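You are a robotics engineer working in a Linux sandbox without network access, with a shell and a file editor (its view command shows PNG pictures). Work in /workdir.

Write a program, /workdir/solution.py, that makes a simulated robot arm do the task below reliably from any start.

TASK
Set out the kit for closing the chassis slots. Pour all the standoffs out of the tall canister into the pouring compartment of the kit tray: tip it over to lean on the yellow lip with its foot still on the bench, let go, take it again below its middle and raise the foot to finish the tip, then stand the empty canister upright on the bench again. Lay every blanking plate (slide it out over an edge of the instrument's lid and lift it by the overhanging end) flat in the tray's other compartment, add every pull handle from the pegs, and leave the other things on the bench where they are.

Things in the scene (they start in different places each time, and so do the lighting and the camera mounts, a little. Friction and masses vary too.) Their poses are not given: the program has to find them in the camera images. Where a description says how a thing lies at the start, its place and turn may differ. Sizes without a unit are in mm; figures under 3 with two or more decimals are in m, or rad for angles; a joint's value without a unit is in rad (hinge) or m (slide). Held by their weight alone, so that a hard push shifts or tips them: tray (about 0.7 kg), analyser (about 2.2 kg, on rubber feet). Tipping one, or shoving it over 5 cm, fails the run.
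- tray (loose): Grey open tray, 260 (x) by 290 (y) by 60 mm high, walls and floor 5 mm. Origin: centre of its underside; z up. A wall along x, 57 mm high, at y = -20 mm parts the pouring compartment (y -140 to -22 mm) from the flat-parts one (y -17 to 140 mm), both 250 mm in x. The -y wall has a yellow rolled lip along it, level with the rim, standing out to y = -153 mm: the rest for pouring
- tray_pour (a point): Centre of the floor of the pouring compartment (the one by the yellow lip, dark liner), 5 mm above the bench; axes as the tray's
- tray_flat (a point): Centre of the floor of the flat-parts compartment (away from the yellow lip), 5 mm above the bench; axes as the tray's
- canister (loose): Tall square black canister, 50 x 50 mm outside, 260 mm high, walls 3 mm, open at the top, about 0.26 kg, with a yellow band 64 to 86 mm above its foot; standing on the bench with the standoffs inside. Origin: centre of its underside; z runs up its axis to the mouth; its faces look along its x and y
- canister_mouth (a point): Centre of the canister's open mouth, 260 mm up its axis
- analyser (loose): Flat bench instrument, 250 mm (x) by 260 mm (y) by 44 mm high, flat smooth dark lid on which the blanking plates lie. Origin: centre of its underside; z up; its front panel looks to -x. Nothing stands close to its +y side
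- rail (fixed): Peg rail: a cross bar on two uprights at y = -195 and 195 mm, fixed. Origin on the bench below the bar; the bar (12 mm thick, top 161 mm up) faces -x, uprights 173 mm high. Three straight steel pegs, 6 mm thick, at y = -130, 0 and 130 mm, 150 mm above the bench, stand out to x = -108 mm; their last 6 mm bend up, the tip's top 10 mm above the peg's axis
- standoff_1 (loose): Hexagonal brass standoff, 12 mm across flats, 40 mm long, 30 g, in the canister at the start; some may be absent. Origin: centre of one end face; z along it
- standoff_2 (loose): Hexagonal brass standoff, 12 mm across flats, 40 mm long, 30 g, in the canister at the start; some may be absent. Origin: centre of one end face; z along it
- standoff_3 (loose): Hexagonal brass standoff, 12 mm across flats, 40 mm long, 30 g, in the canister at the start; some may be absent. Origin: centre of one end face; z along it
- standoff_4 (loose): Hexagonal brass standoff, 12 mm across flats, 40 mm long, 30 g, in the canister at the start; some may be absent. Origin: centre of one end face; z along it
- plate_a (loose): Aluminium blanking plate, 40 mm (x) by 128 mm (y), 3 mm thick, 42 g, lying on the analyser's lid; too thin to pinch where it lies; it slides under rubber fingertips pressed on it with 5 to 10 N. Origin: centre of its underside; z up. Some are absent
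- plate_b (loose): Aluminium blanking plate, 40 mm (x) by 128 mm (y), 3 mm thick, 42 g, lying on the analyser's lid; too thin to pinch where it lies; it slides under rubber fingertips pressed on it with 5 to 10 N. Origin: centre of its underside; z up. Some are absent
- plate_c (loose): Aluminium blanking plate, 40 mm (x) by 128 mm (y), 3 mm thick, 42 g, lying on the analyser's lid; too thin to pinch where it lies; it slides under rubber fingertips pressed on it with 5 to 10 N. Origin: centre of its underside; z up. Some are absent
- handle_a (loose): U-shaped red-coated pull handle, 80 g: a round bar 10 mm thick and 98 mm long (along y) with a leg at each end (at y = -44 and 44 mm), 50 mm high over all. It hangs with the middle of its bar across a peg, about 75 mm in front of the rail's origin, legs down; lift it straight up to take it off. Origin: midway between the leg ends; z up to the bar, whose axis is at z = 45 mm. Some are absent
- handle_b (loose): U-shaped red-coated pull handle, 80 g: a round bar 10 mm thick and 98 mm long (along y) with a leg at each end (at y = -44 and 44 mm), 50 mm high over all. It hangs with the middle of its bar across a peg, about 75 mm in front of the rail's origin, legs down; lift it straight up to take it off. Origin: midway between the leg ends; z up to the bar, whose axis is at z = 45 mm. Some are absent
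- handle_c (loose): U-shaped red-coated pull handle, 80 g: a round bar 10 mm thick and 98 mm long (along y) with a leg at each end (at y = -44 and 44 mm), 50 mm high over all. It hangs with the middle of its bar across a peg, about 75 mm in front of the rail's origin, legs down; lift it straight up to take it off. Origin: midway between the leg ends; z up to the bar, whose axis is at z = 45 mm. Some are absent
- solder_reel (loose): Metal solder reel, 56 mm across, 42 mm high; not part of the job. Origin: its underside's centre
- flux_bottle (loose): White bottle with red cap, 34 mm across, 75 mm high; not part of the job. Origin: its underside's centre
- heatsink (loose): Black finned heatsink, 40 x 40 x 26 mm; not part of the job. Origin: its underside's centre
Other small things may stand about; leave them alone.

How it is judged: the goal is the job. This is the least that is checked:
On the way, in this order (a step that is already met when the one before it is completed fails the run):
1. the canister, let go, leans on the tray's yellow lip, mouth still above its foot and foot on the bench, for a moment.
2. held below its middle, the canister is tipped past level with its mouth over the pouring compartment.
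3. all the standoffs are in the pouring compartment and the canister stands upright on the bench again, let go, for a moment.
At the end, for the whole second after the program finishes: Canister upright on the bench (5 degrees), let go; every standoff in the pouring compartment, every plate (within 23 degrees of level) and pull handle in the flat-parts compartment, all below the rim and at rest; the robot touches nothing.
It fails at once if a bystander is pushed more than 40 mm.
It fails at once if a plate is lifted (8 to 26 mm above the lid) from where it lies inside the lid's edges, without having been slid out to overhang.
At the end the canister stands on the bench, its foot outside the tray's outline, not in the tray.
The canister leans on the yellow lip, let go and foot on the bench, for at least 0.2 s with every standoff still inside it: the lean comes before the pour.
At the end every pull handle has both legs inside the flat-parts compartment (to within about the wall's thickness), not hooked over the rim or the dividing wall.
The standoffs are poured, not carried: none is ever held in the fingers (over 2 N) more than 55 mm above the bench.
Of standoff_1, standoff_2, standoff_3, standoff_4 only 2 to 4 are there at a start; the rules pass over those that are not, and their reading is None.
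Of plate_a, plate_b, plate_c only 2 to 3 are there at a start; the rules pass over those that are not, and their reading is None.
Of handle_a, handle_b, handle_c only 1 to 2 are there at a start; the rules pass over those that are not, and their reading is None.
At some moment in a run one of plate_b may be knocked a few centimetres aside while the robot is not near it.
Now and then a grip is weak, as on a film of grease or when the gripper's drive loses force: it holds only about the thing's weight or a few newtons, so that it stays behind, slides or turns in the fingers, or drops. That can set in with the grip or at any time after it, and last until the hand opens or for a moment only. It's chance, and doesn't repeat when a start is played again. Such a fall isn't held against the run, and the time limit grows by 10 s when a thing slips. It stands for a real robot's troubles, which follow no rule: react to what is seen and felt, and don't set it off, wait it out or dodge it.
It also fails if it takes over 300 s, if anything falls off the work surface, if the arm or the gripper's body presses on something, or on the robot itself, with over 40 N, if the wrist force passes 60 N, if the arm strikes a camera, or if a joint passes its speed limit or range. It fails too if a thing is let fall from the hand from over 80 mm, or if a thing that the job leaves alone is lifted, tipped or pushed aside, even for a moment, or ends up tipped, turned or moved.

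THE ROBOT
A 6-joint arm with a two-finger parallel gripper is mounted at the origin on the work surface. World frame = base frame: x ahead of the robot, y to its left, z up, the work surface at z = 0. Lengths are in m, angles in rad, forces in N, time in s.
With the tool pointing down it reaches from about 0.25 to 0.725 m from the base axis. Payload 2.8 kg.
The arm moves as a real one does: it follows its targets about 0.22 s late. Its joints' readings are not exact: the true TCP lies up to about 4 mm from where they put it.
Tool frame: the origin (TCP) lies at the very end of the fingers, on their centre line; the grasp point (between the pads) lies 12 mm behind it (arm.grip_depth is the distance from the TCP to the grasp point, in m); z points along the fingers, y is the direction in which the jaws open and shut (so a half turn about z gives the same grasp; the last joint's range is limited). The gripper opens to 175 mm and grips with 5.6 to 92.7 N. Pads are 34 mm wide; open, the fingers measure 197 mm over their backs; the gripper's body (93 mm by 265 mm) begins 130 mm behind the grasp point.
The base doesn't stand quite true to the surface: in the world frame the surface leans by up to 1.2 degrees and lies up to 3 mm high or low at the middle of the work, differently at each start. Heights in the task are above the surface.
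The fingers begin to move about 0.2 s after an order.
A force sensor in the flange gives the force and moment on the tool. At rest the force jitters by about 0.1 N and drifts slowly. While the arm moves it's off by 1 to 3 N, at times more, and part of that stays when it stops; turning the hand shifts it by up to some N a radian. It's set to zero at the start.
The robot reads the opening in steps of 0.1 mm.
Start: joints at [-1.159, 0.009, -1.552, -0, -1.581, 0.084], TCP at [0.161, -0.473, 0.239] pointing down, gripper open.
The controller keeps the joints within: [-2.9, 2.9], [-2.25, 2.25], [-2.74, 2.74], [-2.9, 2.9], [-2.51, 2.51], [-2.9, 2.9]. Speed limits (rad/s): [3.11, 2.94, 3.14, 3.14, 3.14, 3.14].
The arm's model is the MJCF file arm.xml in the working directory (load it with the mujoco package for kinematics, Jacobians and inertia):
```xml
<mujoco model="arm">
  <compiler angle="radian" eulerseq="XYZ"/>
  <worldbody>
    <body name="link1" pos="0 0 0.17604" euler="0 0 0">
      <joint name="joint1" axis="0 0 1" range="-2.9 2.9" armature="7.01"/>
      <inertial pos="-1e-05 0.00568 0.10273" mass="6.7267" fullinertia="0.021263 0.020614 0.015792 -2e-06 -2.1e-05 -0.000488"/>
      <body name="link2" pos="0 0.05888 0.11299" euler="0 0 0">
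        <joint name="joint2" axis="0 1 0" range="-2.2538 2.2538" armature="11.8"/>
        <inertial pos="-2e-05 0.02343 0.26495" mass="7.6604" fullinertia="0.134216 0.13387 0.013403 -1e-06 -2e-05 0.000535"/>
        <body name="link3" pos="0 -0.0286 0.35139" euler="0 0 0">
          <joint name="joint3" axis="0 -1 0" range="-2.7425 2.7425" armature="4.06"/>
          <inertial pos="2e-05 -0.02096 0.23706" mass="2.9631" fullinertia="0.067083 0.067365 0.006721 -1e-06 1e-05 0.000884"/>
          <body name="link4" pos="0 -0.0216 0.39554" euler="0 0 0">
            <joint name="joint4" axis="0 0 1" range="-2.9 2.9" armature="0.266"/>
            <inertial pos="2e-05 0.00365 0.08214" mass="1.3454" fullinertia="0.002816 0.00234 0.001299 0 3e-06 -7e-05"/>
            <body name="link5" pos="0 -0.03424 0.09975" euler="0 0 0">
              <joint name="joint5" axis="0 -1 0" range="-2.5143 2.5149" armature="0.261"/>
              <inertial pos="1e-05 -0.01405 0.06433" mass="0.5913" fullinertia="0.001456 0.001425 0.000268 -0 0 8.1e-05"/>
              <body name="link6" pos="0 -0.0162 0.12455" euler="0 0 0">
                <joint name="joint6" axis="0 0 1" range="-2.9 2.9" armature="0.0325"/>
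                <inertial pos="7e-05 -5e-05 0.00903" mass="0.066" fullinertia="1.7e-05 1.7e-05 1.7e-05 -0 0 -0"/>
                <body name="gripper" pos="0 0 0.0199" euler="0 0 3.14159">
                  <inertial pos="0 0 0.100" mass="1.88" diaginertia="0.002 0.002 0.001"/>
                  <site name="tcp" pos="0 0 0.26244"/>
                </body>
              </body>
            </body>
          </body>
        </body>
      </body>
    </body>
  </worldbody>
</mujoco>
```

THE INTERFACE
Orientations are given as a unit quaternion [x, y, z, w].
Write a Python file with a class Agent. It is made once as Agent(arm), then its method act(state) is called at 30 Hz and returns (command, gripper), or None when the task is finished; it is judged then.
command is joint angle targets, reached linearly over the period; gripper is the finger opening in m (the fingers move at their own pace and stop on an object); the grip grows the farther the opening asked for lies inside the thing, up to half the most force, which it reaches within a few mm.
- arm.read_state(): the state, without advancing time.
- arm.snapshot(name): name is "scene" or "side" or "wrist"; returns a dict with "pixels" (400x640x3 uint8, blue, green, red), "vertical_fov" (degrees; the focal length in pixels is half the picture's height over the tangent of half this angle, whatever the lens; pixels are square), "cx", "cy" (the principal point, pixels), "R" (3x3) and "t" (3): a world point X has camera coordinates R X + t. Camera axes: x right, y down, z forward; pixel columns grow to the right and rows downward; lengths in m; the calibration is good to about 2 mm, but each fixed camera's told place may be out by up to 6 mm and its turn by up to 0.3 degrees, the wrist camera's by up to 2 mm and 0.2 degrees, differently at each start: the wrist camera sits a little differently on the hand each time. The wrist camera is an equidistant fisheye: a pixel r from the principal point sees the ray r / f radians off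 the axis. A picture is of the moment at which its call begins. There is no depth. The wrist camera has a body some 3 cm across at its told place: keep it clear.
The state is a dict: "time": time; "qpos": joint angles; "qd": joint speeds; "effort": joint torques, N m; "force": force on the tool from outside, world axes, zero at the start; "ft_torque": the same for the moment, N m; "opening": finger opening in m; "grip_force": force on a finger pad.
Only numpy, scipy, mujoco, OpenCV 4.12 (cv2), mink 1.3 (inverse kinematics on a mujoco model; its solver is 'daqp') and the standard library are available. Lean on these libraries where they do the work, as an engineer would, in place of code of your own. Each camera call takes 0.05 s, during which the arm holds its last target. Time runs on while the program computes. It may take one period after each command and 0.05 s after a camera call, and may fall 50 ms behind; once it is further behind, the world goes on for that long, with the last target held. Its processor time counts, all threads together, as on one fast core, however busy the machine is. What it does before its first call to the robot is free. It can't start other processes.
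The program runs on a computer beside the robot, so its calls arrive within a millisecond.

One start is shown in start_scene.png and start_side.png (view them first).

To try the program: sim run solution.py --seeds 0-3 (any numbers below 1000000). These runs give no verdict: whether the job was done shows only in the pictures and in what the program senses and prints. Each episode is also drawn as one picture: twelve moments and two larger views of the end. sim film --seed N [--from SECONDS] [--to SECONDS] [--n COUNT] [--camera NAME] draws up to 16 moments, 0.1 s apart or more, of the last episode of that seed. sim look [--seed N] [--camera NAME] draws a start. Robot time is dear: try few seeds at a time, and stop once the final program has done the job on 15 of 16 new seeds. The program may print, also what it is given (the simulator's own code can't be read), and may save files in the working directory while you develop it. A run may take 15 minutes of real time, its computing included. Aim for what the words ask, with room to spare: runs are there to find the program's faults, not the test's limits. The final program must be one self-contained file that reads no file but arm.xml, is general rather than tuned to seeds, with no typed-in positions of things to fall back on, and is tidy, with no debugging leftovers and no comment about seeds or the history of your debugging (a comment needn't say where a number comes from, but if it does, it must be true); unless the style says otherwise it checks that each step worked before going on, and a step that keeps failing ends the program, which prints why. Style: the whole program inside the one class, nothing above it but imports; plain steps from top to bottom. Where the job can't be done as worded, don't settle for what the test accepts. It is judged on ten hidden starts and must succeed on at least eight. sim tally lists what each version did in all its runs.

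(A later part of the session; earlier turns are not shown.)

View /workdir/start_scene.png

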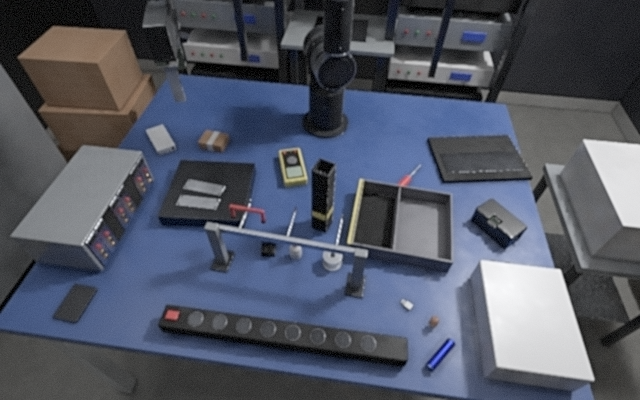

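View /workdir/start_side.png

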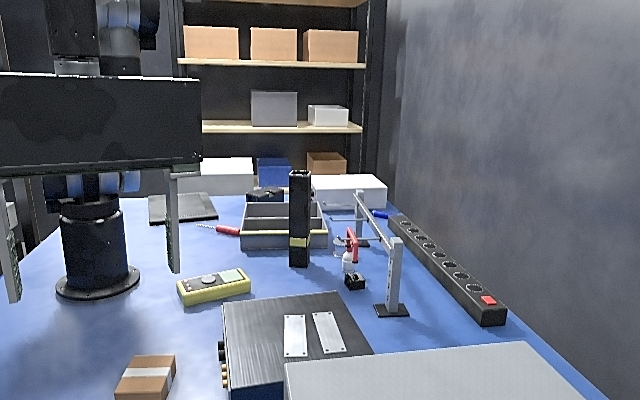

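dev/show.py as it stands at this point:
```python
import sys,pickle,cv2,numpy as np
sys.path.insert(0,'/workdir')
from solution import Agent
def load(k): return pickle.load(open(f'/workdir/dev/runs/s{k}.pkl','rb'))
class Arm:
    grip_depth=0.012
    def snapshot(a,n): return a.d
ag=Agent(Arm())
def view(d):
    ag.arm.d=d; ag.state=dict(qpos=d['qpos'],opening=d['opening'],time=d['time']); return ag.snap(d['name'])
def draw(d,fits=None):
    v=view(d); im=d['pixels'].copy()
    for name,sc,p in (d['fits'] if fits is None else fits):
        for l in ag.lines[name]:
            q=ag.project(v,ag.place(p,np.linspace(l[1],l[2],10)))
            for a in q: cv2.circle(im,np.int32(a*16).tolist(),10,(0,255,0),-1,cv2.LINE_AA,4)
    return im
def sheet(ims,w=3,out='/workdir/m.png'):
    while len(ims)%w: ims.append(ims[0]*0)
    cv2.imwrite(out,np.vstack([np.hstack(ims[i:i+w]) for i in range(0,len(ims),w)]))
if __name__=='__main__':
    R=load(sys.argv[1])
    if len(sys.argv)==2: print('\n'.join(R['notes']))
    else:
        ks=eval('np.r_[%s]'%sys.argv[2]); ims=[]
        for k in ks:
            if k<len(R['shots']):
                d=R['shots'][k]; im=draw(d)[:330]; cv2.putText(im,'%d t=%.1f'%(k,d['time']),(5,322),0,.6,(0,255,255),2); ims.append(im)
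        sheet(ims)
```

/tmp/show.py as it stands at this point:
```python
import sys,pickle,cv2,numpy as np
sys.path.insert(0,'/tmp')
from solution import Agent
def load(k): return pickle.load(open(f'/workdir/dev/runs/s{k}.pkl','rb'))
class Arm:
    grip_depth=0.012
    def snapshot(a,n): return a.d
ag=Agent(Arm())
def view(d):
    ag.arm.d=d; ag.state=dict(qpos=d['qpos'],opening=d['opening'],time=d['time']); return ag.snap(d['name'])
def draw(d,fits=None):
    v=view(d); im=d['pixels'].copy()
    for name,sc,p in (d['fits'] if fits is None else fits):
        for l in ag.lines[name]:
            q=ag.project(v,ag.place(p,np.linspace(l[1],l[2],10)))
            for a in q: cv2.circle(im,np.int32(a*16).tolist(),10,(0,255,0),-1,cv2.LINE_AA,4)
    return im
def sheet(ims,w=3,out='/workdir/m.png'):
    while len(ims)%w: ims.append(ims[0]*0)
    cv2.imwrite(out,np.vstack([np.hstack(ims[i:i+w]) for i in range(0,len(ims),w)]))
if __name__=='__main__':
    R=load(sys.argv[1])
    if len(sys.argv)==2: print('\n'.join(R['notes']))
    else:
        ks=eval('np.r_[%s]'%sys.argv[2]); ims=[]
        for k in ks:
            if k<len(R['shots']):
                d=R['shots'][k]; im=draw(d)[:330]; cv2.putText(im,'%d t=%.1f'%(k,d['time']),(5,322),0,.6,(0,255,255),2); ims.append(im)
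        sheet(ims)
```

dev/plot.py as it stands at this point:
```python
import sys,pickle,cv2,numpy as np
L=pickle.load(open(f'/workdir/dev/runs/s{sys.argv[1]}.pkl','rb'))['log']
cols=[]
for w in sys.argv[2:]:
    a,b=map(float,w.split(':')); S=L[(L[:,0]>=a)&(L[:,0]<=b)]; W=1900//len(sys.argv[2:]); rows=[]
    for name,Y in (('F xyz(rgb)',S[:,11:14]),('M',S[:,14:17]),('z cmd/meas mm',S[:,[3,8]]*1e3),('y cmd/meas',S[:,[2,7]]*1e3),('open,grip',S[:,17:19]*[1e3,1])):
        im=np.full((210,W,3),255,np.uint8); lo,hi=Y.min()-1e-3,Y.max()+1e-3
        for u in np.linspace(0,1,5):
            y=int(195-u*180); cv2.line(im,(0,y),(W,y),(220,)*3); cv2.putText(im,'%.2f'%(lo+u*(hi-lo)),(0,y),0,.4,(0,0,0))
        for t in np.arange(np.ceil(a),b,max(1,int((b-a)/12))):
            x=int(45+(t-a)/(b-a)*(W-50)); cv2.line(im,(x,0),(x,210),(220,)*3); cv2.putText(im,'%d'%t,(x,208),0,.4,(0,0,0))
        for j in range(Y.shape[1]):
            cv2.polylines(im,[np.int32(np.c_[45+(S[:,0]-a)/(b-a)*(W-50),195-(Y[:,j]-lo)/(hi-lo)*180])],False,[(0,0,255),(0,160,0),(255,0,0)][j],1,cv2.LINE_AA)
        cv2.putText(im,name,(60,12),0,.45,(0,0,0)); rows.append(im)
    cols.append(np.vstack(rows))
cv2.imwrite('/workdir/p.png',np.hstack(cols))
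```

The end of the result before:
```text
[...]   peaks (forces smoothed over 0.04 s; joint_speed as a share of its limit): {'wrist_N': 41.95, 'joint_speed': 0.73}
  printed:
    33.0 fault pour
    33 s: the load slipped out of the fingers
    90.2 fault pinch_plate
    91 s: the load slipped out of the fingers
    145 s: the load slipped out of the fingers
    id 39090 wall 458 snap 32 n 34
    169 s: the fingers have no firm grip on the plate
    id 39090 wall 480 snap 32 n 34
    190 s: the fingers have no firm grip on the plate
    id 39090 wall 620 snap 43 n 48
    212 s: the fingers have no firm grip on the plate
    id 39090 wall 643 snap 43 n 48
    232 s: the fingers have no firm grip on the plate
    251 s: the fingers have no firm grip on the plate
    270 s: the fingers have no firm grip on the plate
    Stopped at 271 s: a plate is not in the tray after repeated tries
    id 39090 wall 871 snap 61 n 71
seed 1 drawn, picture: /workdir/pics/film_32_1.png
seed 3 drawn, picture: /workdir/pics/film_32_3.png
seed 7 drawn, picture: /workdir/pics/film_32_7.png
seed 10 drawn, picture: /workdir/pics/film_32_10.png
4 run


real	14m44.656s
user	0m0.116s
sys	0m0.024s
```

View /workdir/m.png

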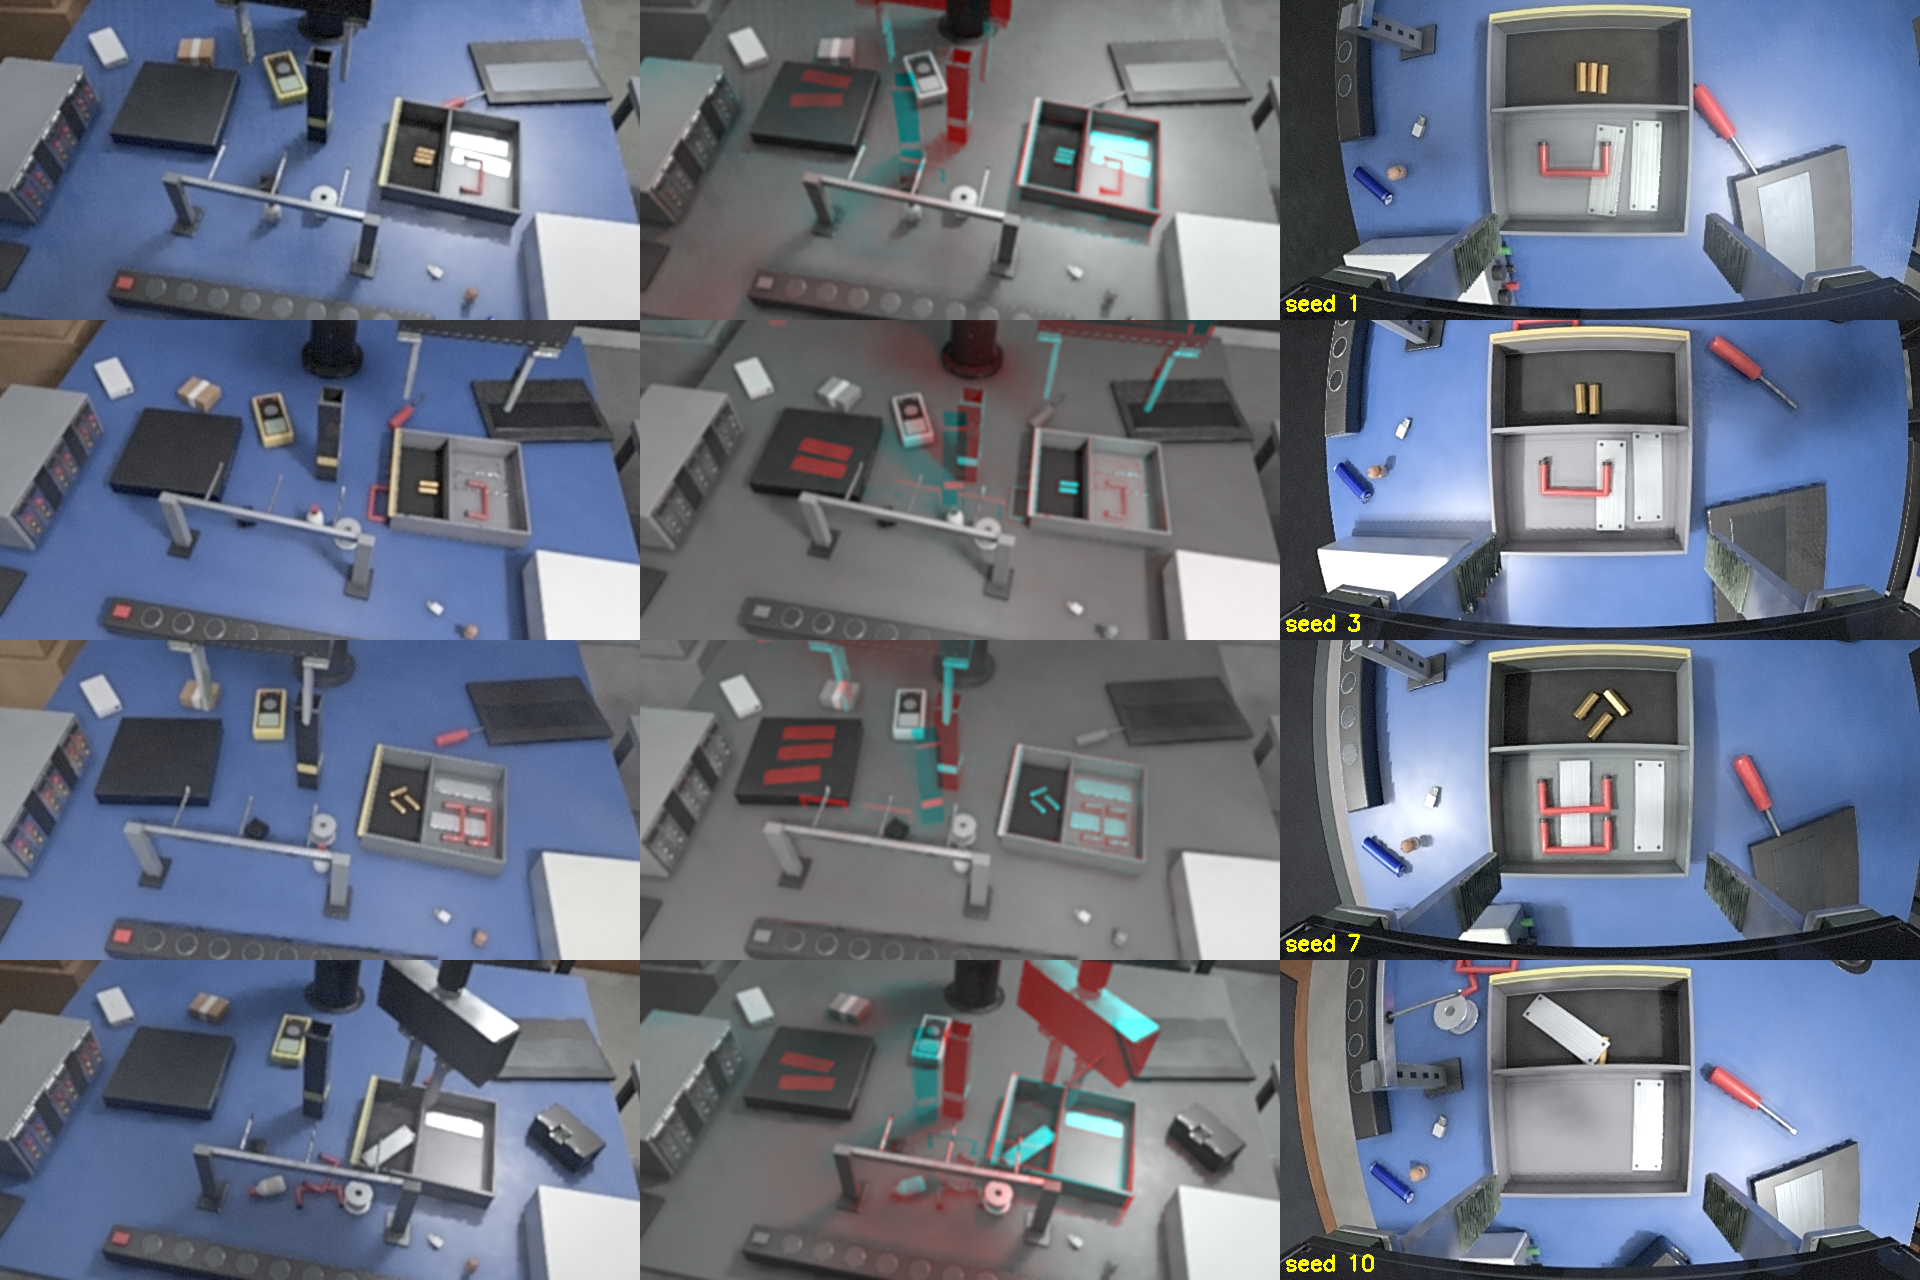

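```bash
cd /workdir; python dev/show.py 10 | grep -v "fit.*] -\?0.[0-4]" | grep -v "fit plate \[1, 2" | awk '$1>86 && $1<172' | cut -c1-170; echo; python dev/show.py 3 | grep -v "fit.*] -\?0.[0-3]" | awk '($1>78 && $1<90) || ($1>102 && $1<122)' | cut -c1-150; echo;  python dev/show.py 1 | grep -v "fit.*] -\?0.[0-4]" | awk '$1>125 && $1<160' | cut -c1-150; python dev/plot.py 3 104:108; cp p.png p1.png; python dev/plot.py 1 140:151; sim film --seed 10 --from 134 --to 146 --n 12
```

```text
  88.3 < feel False hand [ 0.4927 -0.1896  0.0374 -1.54    0.    ] open 0.0539 grip 0.0
  89.0 < close None hand [ 0.4927 -0.1896  0.0374 -1.54    0.    ] open 0.0393 grip 46.3
  89.9   fit held plate [12] 0.79 [ 0.4953 -0.2399  0.0724  0.0178 -0.0029  0.    ] d [  1   0   1 -13  -3   0]
  90.2 ## FAULT pinch_plate
  90.5 < pinch_plate [ 0.0503  0.001   0.0099  1.5578 -0.0029  0.    ] hand [ 0.4927 -0.1896  0.2    -1.54    0.    ] open 0.0418 grip 0.0
  90.5 > put_plate
  90.7 > recover
  92.0 > look_at_lid
  94.6   fit plate [13] 0.78 [ 0.4339 -0.3002  0.0464  0.0789  0.      0.    ] d [  1  -1   0 -13   0   0]
  94.6 < look_at_lid [array([ 0.4339, -0.3002,  0.0464,  0.0789,  0.    ,  0.    ])] hand [ 0.3099 -0.3403  0.2     0.0312  0.    ] open 0.1750 grip 0.0
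  94.6 > slide_plate
  98.6 < feel True hand [ 0.4164 -0.2936  0.0519  0.0789 -0.1   ] open 0.0004 grip 4.1
 103.7   fit plate [14] 0.75 [ 0.433  -0.2419  0.0469  0.0655  0.      0.    ] d [ -1  -1   0 -27   0   0]
 103.7 > pinch_plate
 106.0 < feel False hand [ 0.4297 -0.192   0.0379 -1.5053  0.    ] open 0.0539 grip 0.0
 106.7 < close None hand [ 0.4297 -0.192   0.0379 -1.5053  0.    ] open 0.0393 grip 46.2
 107.6   fit held plate [15] 0.79 [ 0.434  -0.2423  0.0725  0.0511 -0.0123  0.    ] d [  1   0   1 -14 -12   0]
 108.2 < pinch_plate [ 0.0505  0.001   0.0096  1.5564 -0.0123  0.    ] hand [ 0.4297 -0.192   0.2    -1.5053  0.    ] open 0.0393 grip 46.2
 108.2 > put_plate
 110.9   fit held plate [16] 0.68 [ 0.4252  0.3493  0.2105 -0.1324 -0.0019  0.    ] d [ 0 -1  1 -3 10  0]
 110.9   fit tray [16] 0.58 [ 0.4977  0.2812  0.0058 -0.1094  0.      0.    ] d [ 1 -1  0  5  0  0]
 114.4 < feel True hand [ 0.4303  0.4     0.0142 -1.6802  0.    ] open 0.0393 grip 51.7
 117.2 > count_in_tray
 118.4   fit plate [17] 0.70 [ 0.4236  0.3499  0.0138 -0.1148  0.      0.    ] d [0 0 0 2 0 0]
 118.4   fit plate [17] 0.53 [ 0.4209  0.3285  0.0138 -0.1116  0.      0.    ] d [1 0 0 6 0 0]
 118.4 < count_in_tray 1 hand [ 0.488   0.3759  0.2    -1.6802  0.    ] open 0.1750 grip 0.0
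 118.4 > look_at_lid
 122.1 < look_at_lid [] hand [ 0.306  -0.3417  0.2     0.0399  0.    ] open 0.1750 grip 0.0
 122.1 > find_stray
 126.8   fit plate [19, 20, 21] 0.73 [ 0.4949 -0.1774  0.0315  0.3052 -0.3884  0.1194] d [   0    0    2   61 -388  119]
 126.8   fit plate [19, 20, 21] 0.70 [ 0.4942 -0.1744  0.035   0.3118 -0.4839  0.1104] d [  -1   -6  -25   67 -484  110]
 126.8   fit plate [19, 20, 21] 0.72 [ 0.495  -0.1777  0.0294  0.3076 -0.3947  0.0873] d [   3    5   25   63 -395   87]
 126.8   fit plate [19, 20, 21] 0.69 [ 0.4952 -0.178   0.0345  0.3033 -0.3864  0.1211] d [  -6   14  -25   59 -386  121]
 131.4   fit plate [22, 23] 0.72 [ 0.4958 -0.1783  0.0286  0.299  -0.3736  0.1132] d [   1    5   25   55 -374  113]
 131.4   fit plate [22, 23] 0.73 [ 0.4961 -0.1781  0.0338  0.3011 -0.3892  0.0975] d [   1   -7  -25  -13 -389   97]
 131.4   fit plate [22, 23] 0.73 [ 0.4959 -0.1782  0.0326  0.301  -0.3824  0.1108] d [   1   -1    4  -13 -382  111]
 131.4   fit plate [22, 23] 0.60 [ 0.498  -0.1821  0.053   0.3097 -0.4426  0.1587] d [  -3   13   -6   65 -443  159]
 131.4 < find_stray [ 0.4959 -0.1782  0.0326  0.301  -0.3824  0.1108] hand [ 0.4419 -0.0874  0.31    0.      0.    ] open 0.1750 grip 0.0
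 131.4 > pick_up_plate
 131.4 > make_room
 135.5   fit plate [24] 0.77 [ 0.4953 -0.1822  0.0353  3.4488  0.4171 -0.0808] d [-1 -4  3  6 35 30]
 135.5 > pinch_plate
 140.1 < feel True hand [ 0.5091 -0.2257  0.0475  1.878   0.    ] open 0.0541 grip 6.6
 140.8 < close None hand [ 0.5091 -0.2257  0.0475  1.878   0.    ] open 0.0388 grip 47.7
 141.7   fit held plate [25] 0.73 [ 0.494  -0.1821  0.0578  3.4342  0.4327  0.    ] d [ -1   0  -2 -15  16   0]
 142.3 < pinch_plate [ 0.0462  0.0012 -0.0147  1.5562  0.4327  0.    ] hand [ 0.5091 -0.2257  0.2     1.878   0.    ] open 0.0388 grip 46.1
 142.3 < pick_up_plate [ 0.0462  0.0012 -0.0147  1.5562  0.4327  0.    ] hand [ 0.5091 -0.2257  0.2     1.878   0.    ] open 0.0388 grip 46.1
 142.3 > put_plate
 145.5 > recover
 147.0 > count_in_tray
 148.8   fit plate [26] 0.72 [ 0.4235  0.3501  0.0138 -0.1147  0.      0.    ] d [ 0  0  0 -7  0  0]
 148.8   fit plate [26] 0.53 [ 0.421   0.3284  0.0138 -0.1137  0.      0.    ] d [ 1  0  0 -6  0  0]
 148.8 < count_in_tray 1 hand [ 0.488   0.3759  0.2    -1.6802  0.    ] open 0.1750 grip 0.0
 148.8 > look_at_lid
 152.5   fit lid [27] 0.50 [ 0.4121 -0.3476  0.0029  0.0299  0.      0.    ] d [  2   0   0 -20   0   0]
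 152.5 < look_at_lid [] hand [ 0.3069 -0.3426  0.2     0.0497  0.    ] open 0.1750 grip 0.0
 152.5 > find_stray
 157.2   fit plate [28, 29, 30] 0.62 [0.5211 0.2039 0.0224 0.7755 0.1073 0.0075] d [  2   0  -7 -27 107   7]
 157.2   fit plate [28, 29, 30] 0.62 [0.5212 0.2039 0.022  0.7773 0.1189 0.0029] d [ -1   0  17 -26 119   3]
 160.6   fit plate [31, 32] 0.77 [ 0.5212  0.2039  0.0228  0.7848  0.1711 -0.0103] d [  0   0  -8 -18 171 -10]
 160.6   fit plate [31, 32] 0.77 [ 0.5212  0.2041  0.0225  0.7833  0.1613 -0.0044] d [  0   0  17 -20 161  -4]
 160.6   fit plate [31, 32] 0.65 [ 0.5238  0.202   0.0355  0.7795  0.3651 -0.0501] d [ -3  -2 -25 -93 365 -50]
 160.6 < find_stray [ 0.5212  0.2041  0.0225  0.7833  0.1613 -0.0044] hand [0.4681 0.2939 0.31   0.     0.    ] open 0.1750 grip 0.0
 160.6 > pick_up_plate
 160.6 > make_room
 163.8   fit plate [33] 0.80 [0.5232 0.2031 0.0199 0.7814 0.1584 0.0363] d [ 2 -1 -3 -2 -3 41]
 163.8 > pinch_plate
 164.3 !! force [-8.0002 -2.7317 31.273 ]
 167.4 < feel True hand [ 0.4884  0.2381  0.0598 -0.7894  0.    ] open 0.0539 grip 18.4
 169.4 > recover
 171.6 !! force [-0.2733  0.2328 -1.7159]

  78.2 < close None hand [ 0.406  -0.1553  0.0302 -1.6939  0.    ] open 0.0392 grip 46.3
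  79.1   fit held plate [11] 0.78 [ 0.4001 -0.2057  0.0653 -0.1326 -0.0015  0.    ] d [ 0 -1  1 -9 -2  0]
  79.7 < pinch_plate [ 0.0508  0.0004  0.0102  1.5613 -0.0015  0.    ] hand [ 0.406  -0.1553  0.2    -1.6939  0.    ] open 0.0392 grip 46.3
  79.7 > put_plate
  80.3 ## FAULT put_plate
  82.5   fit held plate [12] 0.40 [ 0.3517  0.4162  0.2131 -0.0225 -0.0206  0.    ] d [ -4   2   3 -15 -19   0]
  82.5   fit held plate [12] 0.70 [ 0.3561  0.4334  0.166  -0.0108  0.9123  0.    ] d [  1   6  -9  -3 162   0]
  82.5   fit held plate [12] 0.70 [ 0.356   0.4335  0.1659 -0.0125  0.914   0.    ] d [   0   -6    0   -5 -136    0]
  82.5   fit tray [12] 0.61 [ 0.4348  0.3545  0.0006 -0.0031  0.      0.    ] d [ 0  0  0 -5  0  0]
  87.1 < feel True hand [ 0.355   0.4227  0.0847 -1.5739  0.    ] open 0.0391 grip 46.4
  88.5 > count_in_tray
  89.7   fit plate [13] 0.51 [ 0.3561  0.4132  0.0086 -0.0169  0.      0.    ] d [-1  2  0  8  0  0]
  89.7   fit plate [13] 0.54 [ 0.3556  0.3927  0.0086 -0.0096  0.      0.    ] d [-1 -1  0 15  0  0]
  89.7 < count_in_tray 1 hand [ 0.4151  0.4476  0.2    -1.5739  0.    ] open 0.1750 grip 0.0
  89.7 > look_at_lid
 102.9   fit plate [15] 0.73 [ 0.4963 -0.2047  0.0415 -0.0638  0.      0.    ] d [ 1 -1  0 20  0  0]
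 102.9 > pinch_plate
 105.3 < feel False hand [ 0.4995 -0.1548  0.0325 -1.6346  0.    ] open 0.0539 grip 0.0
 106.0 < close None hand [ 0.4995 -0.1548  0.0325 -1.6346  0.    ] open 0.0392 grip 46.4
 106.8   fit held plate [16] 0.52 [ 0.4971 -0.2028  0.0657 -0.0581  0.0179  0.    ] d [ 1  2 -1  6 18  0]
 106.8 > recover
 108.4 > look_at_lid
 110.7   fit lid [17] 0.49 [ 0.4506 -0.3133 -0.0025  0.0221  0.      0.    ] d [-1 -1  0  1  0  0]
 110.7   fit plate [17] 0.74 [ 0.4963 -0.2036  0.0415 -0.054   0.      0.    ] d [ 1 -1  0 29  0  0]
 110.7 < look_at_lid [array([ 0.4963, -0.2036,  0.0415, -0.054 ,  0.    ,  0.    ])] hand [ 0.3483 -0.3049  0.2     0.0208  0.    ] open 0.1750 grip 0
 113.6   fit plate [18] 0.73 [ 0.4953 -0.2048  0.0415 -0.0495  0.      0.    ] d [ 1 -1  0 33  0  0]
 113.6 > pinch_plate
 116.0 < feel False hand [ 0.4977 -0.1549  0.0325 -1.6203  0.    ] open 0.0539 grip 0.0
 116.7 < close None hand [ 0.4977 -0.1549  0.0325 -1.6203  0.    ] open 0.0392 grip 46.3
 117.5   fit held plate [19] 0.78 [ 0.4956 -0.2053  0.068  -0.0595 -0.0032  0.    ] d [  0   0   1 -10  -3   0]
 118.2 < pinch_plate [ 0.0504  0.0004  0.0105  1.5608 -0.0032  0.    ] hand [ 0.4977 -0.1549  0.2    -1.6203  0.    ] open 0.0392 grip 46.3
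 118.2 > put_plate
 120.7   fit held plate [20] 0.63 [ 0.4064  0.413   0.2107 -0.0194  0.0034  0.    ] d [ 1 -1  0 -6  7  0]
 120.7   fit tray [20] 0.59 [ 0.4349  0.3547  0.0006 -0.0029  0.      0.    ] d [0 0 0 0 0 0]

 134.2 < find_stray [ 0.2686 -0.139   0.018  -0.2425  0.5005  0.1581] hand [ 0.2126 -0.0426  0.31    0.      0.    ] open 0.1750 grip 0.0
 134.2 > pick_up_plate
 134.2 > make_room
 138.7   fit plate [24] 0.51 [ 0.272  -0.1414  0.0206 -0.2271  0.4704  0.1996] d [  3  -2   3  15 -30  42]
 138.7 > pinch_plate
 142.7 !! force [-4.1895  1.6107 27.6556]
 142.8 < feel True hand [ 0.2821 -0.098   0.0409 -1.7979  0.    ] open 0.0541 grip 13.4
 143.5 < close None hand [ 0.2821 -0.098   0.0409 -1.7979  0.    ] open 0.0381 grip 45.6
 145.4 < pinch_plate [ 0.0446  0.     -0.0203  1.5708  0.4704  0.    ] hand [ 0.2821 -0.098   0.2    -1.7979  0.    ] open 0.0379 grip 45.8
 145.4 < pick_up_plate [ 0.0446  0.     -0.0203  1.5708  0.4704  0.    ] hand [ 0.2821 -0.098   0.2    -1.7979  0.    ] open 0.0379 grip 45.8
 145.4 > put_plate
 147.9   fit held plate [26] 0.53 [ 0.4474  0.4103  0.1989 -0.1223  0.0308  0.    ] d [   2   -1    3   -6 -119    0]
 147.9   fit tray [26] 0.61 [ 0.4658  0.3497  0.002  -0.1007  0.      0.    ] d [-3  2  0 15  0  0]
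 150.3 > recover
 152.0 > count_in_tray
 153.1   fit plate [27] 0.71 [ 0.3943  0.4172  0.01   -0.1336  0.      0.    ] d [  0  -1   0 -18   0   0]
 153.1   fit plate [27] 0.63 [ 0.45    0.4189  0.01   -0.2178  0.      0.    ] d [-1  1  0  2  0  0]
 153.1   fit plate [27] 0.51 [ 0.3912  0.3945  0.01   -0.1234  0.      0.    ] d [ 0  0  0 -8  0  0]
 153.1 < count_in_tray 2 hand [ 0.4552  0.4442  0.2    -1.6715  0.    ] open 0.1750 grip 0.0
 153.1 > look_at_lid
 156.9 < look_at_lid [] hand [ 0.2892 -0.3179  0.2    -0.0107  0.    ] open 0.1750 grip 0.0
 156.9 > look_at_pegs
 159.2   fit handle [29] 0.51 [ 0.6283 -0.0124  0.1124 -0.0962  0.     -0.0618] d [  4   4  -4  -4   0 -62]
 159.2 < look_at_pegs [array([ 0.6283, -0.0124,  0.1124, -0.0962,  0.    , -0.0618])] hand [ 0.5107 -0.0018  0.31   -0.0926  0.    ] open 0.1750 grip 
 159.2 > take_handle
picture: /workdir/pics/part_2_10.png
```

View /workdir/pics/part_2_10.png

```bash
cd /workdir; python - <<'E'
import sys; sys.path.insert(0,'dev')
from show import *
np.set_printoptions(precision=1,suppress=True,linewidth=250)
R=load(3); L=R['log']; S=L[(L[:,0]>105.7)&(L[:,0]<107.2)]; print(S[:,18]); print(S[:,17]*1e3)
A=R['shots']; B=load(10)['shots']
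sheet([draw(d,[])[:330] for d in [A[12],A[13],A[16],B[24],B[25],B[33]]])
E
```

View /workdir/m.png

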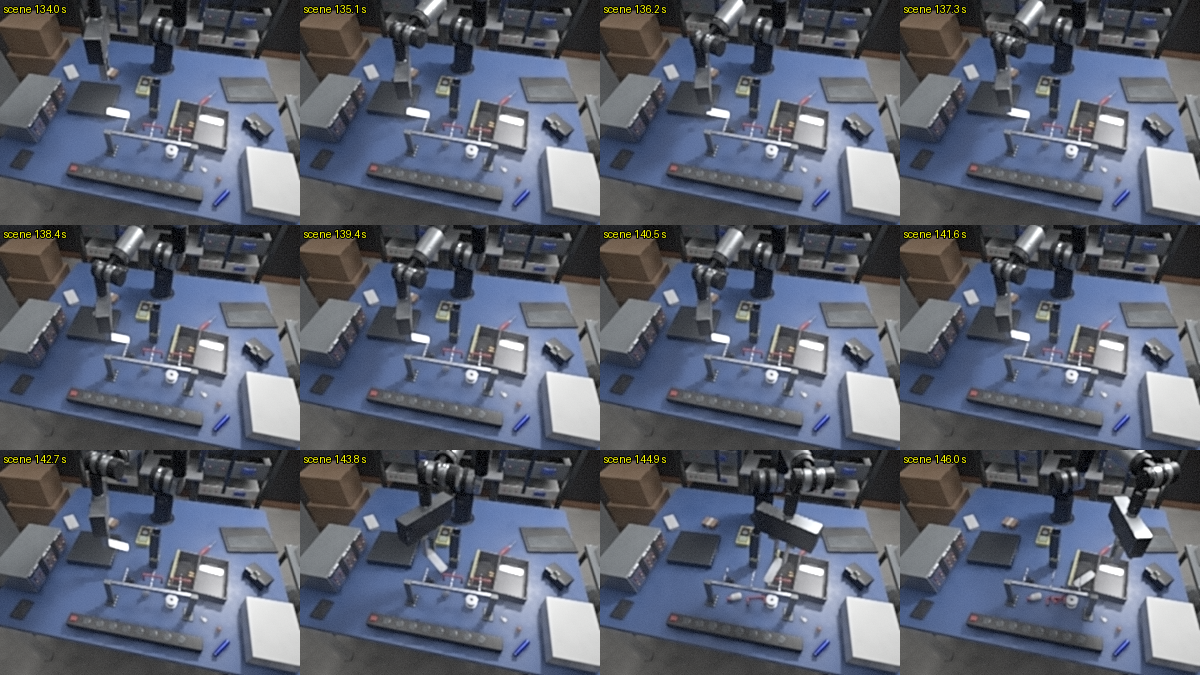

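```text
[ 0.   0.  47.5 46.3 46.3 46.3 46.3 46.3 46.4 14.4  4.3  2.5  2.2  2.1  2.   2.   2.   2.   2.   2.   2.   0.1  0.   0.   0.   0.   0.   0.   0.   0.   0.   0.   0.   0.   0.   0.   0.   0.   0.   0.   0.   0.   0. ]
[51.2 45.5 39.3 39.2 39.2 39.2 39.2 39.2 39.2 39.8 39.9 39.9 39.9 40.  40.  40.  40.  40.  40.  40.  40.  39.3 33.9 30.9 29.5 28.8 28.4 28.2 28.1 28.1 28.1 28.1 27.9 27.9 27.9 27.9 27.9 27.9 27.9 27.9 27.9 27.9 27.9]
```

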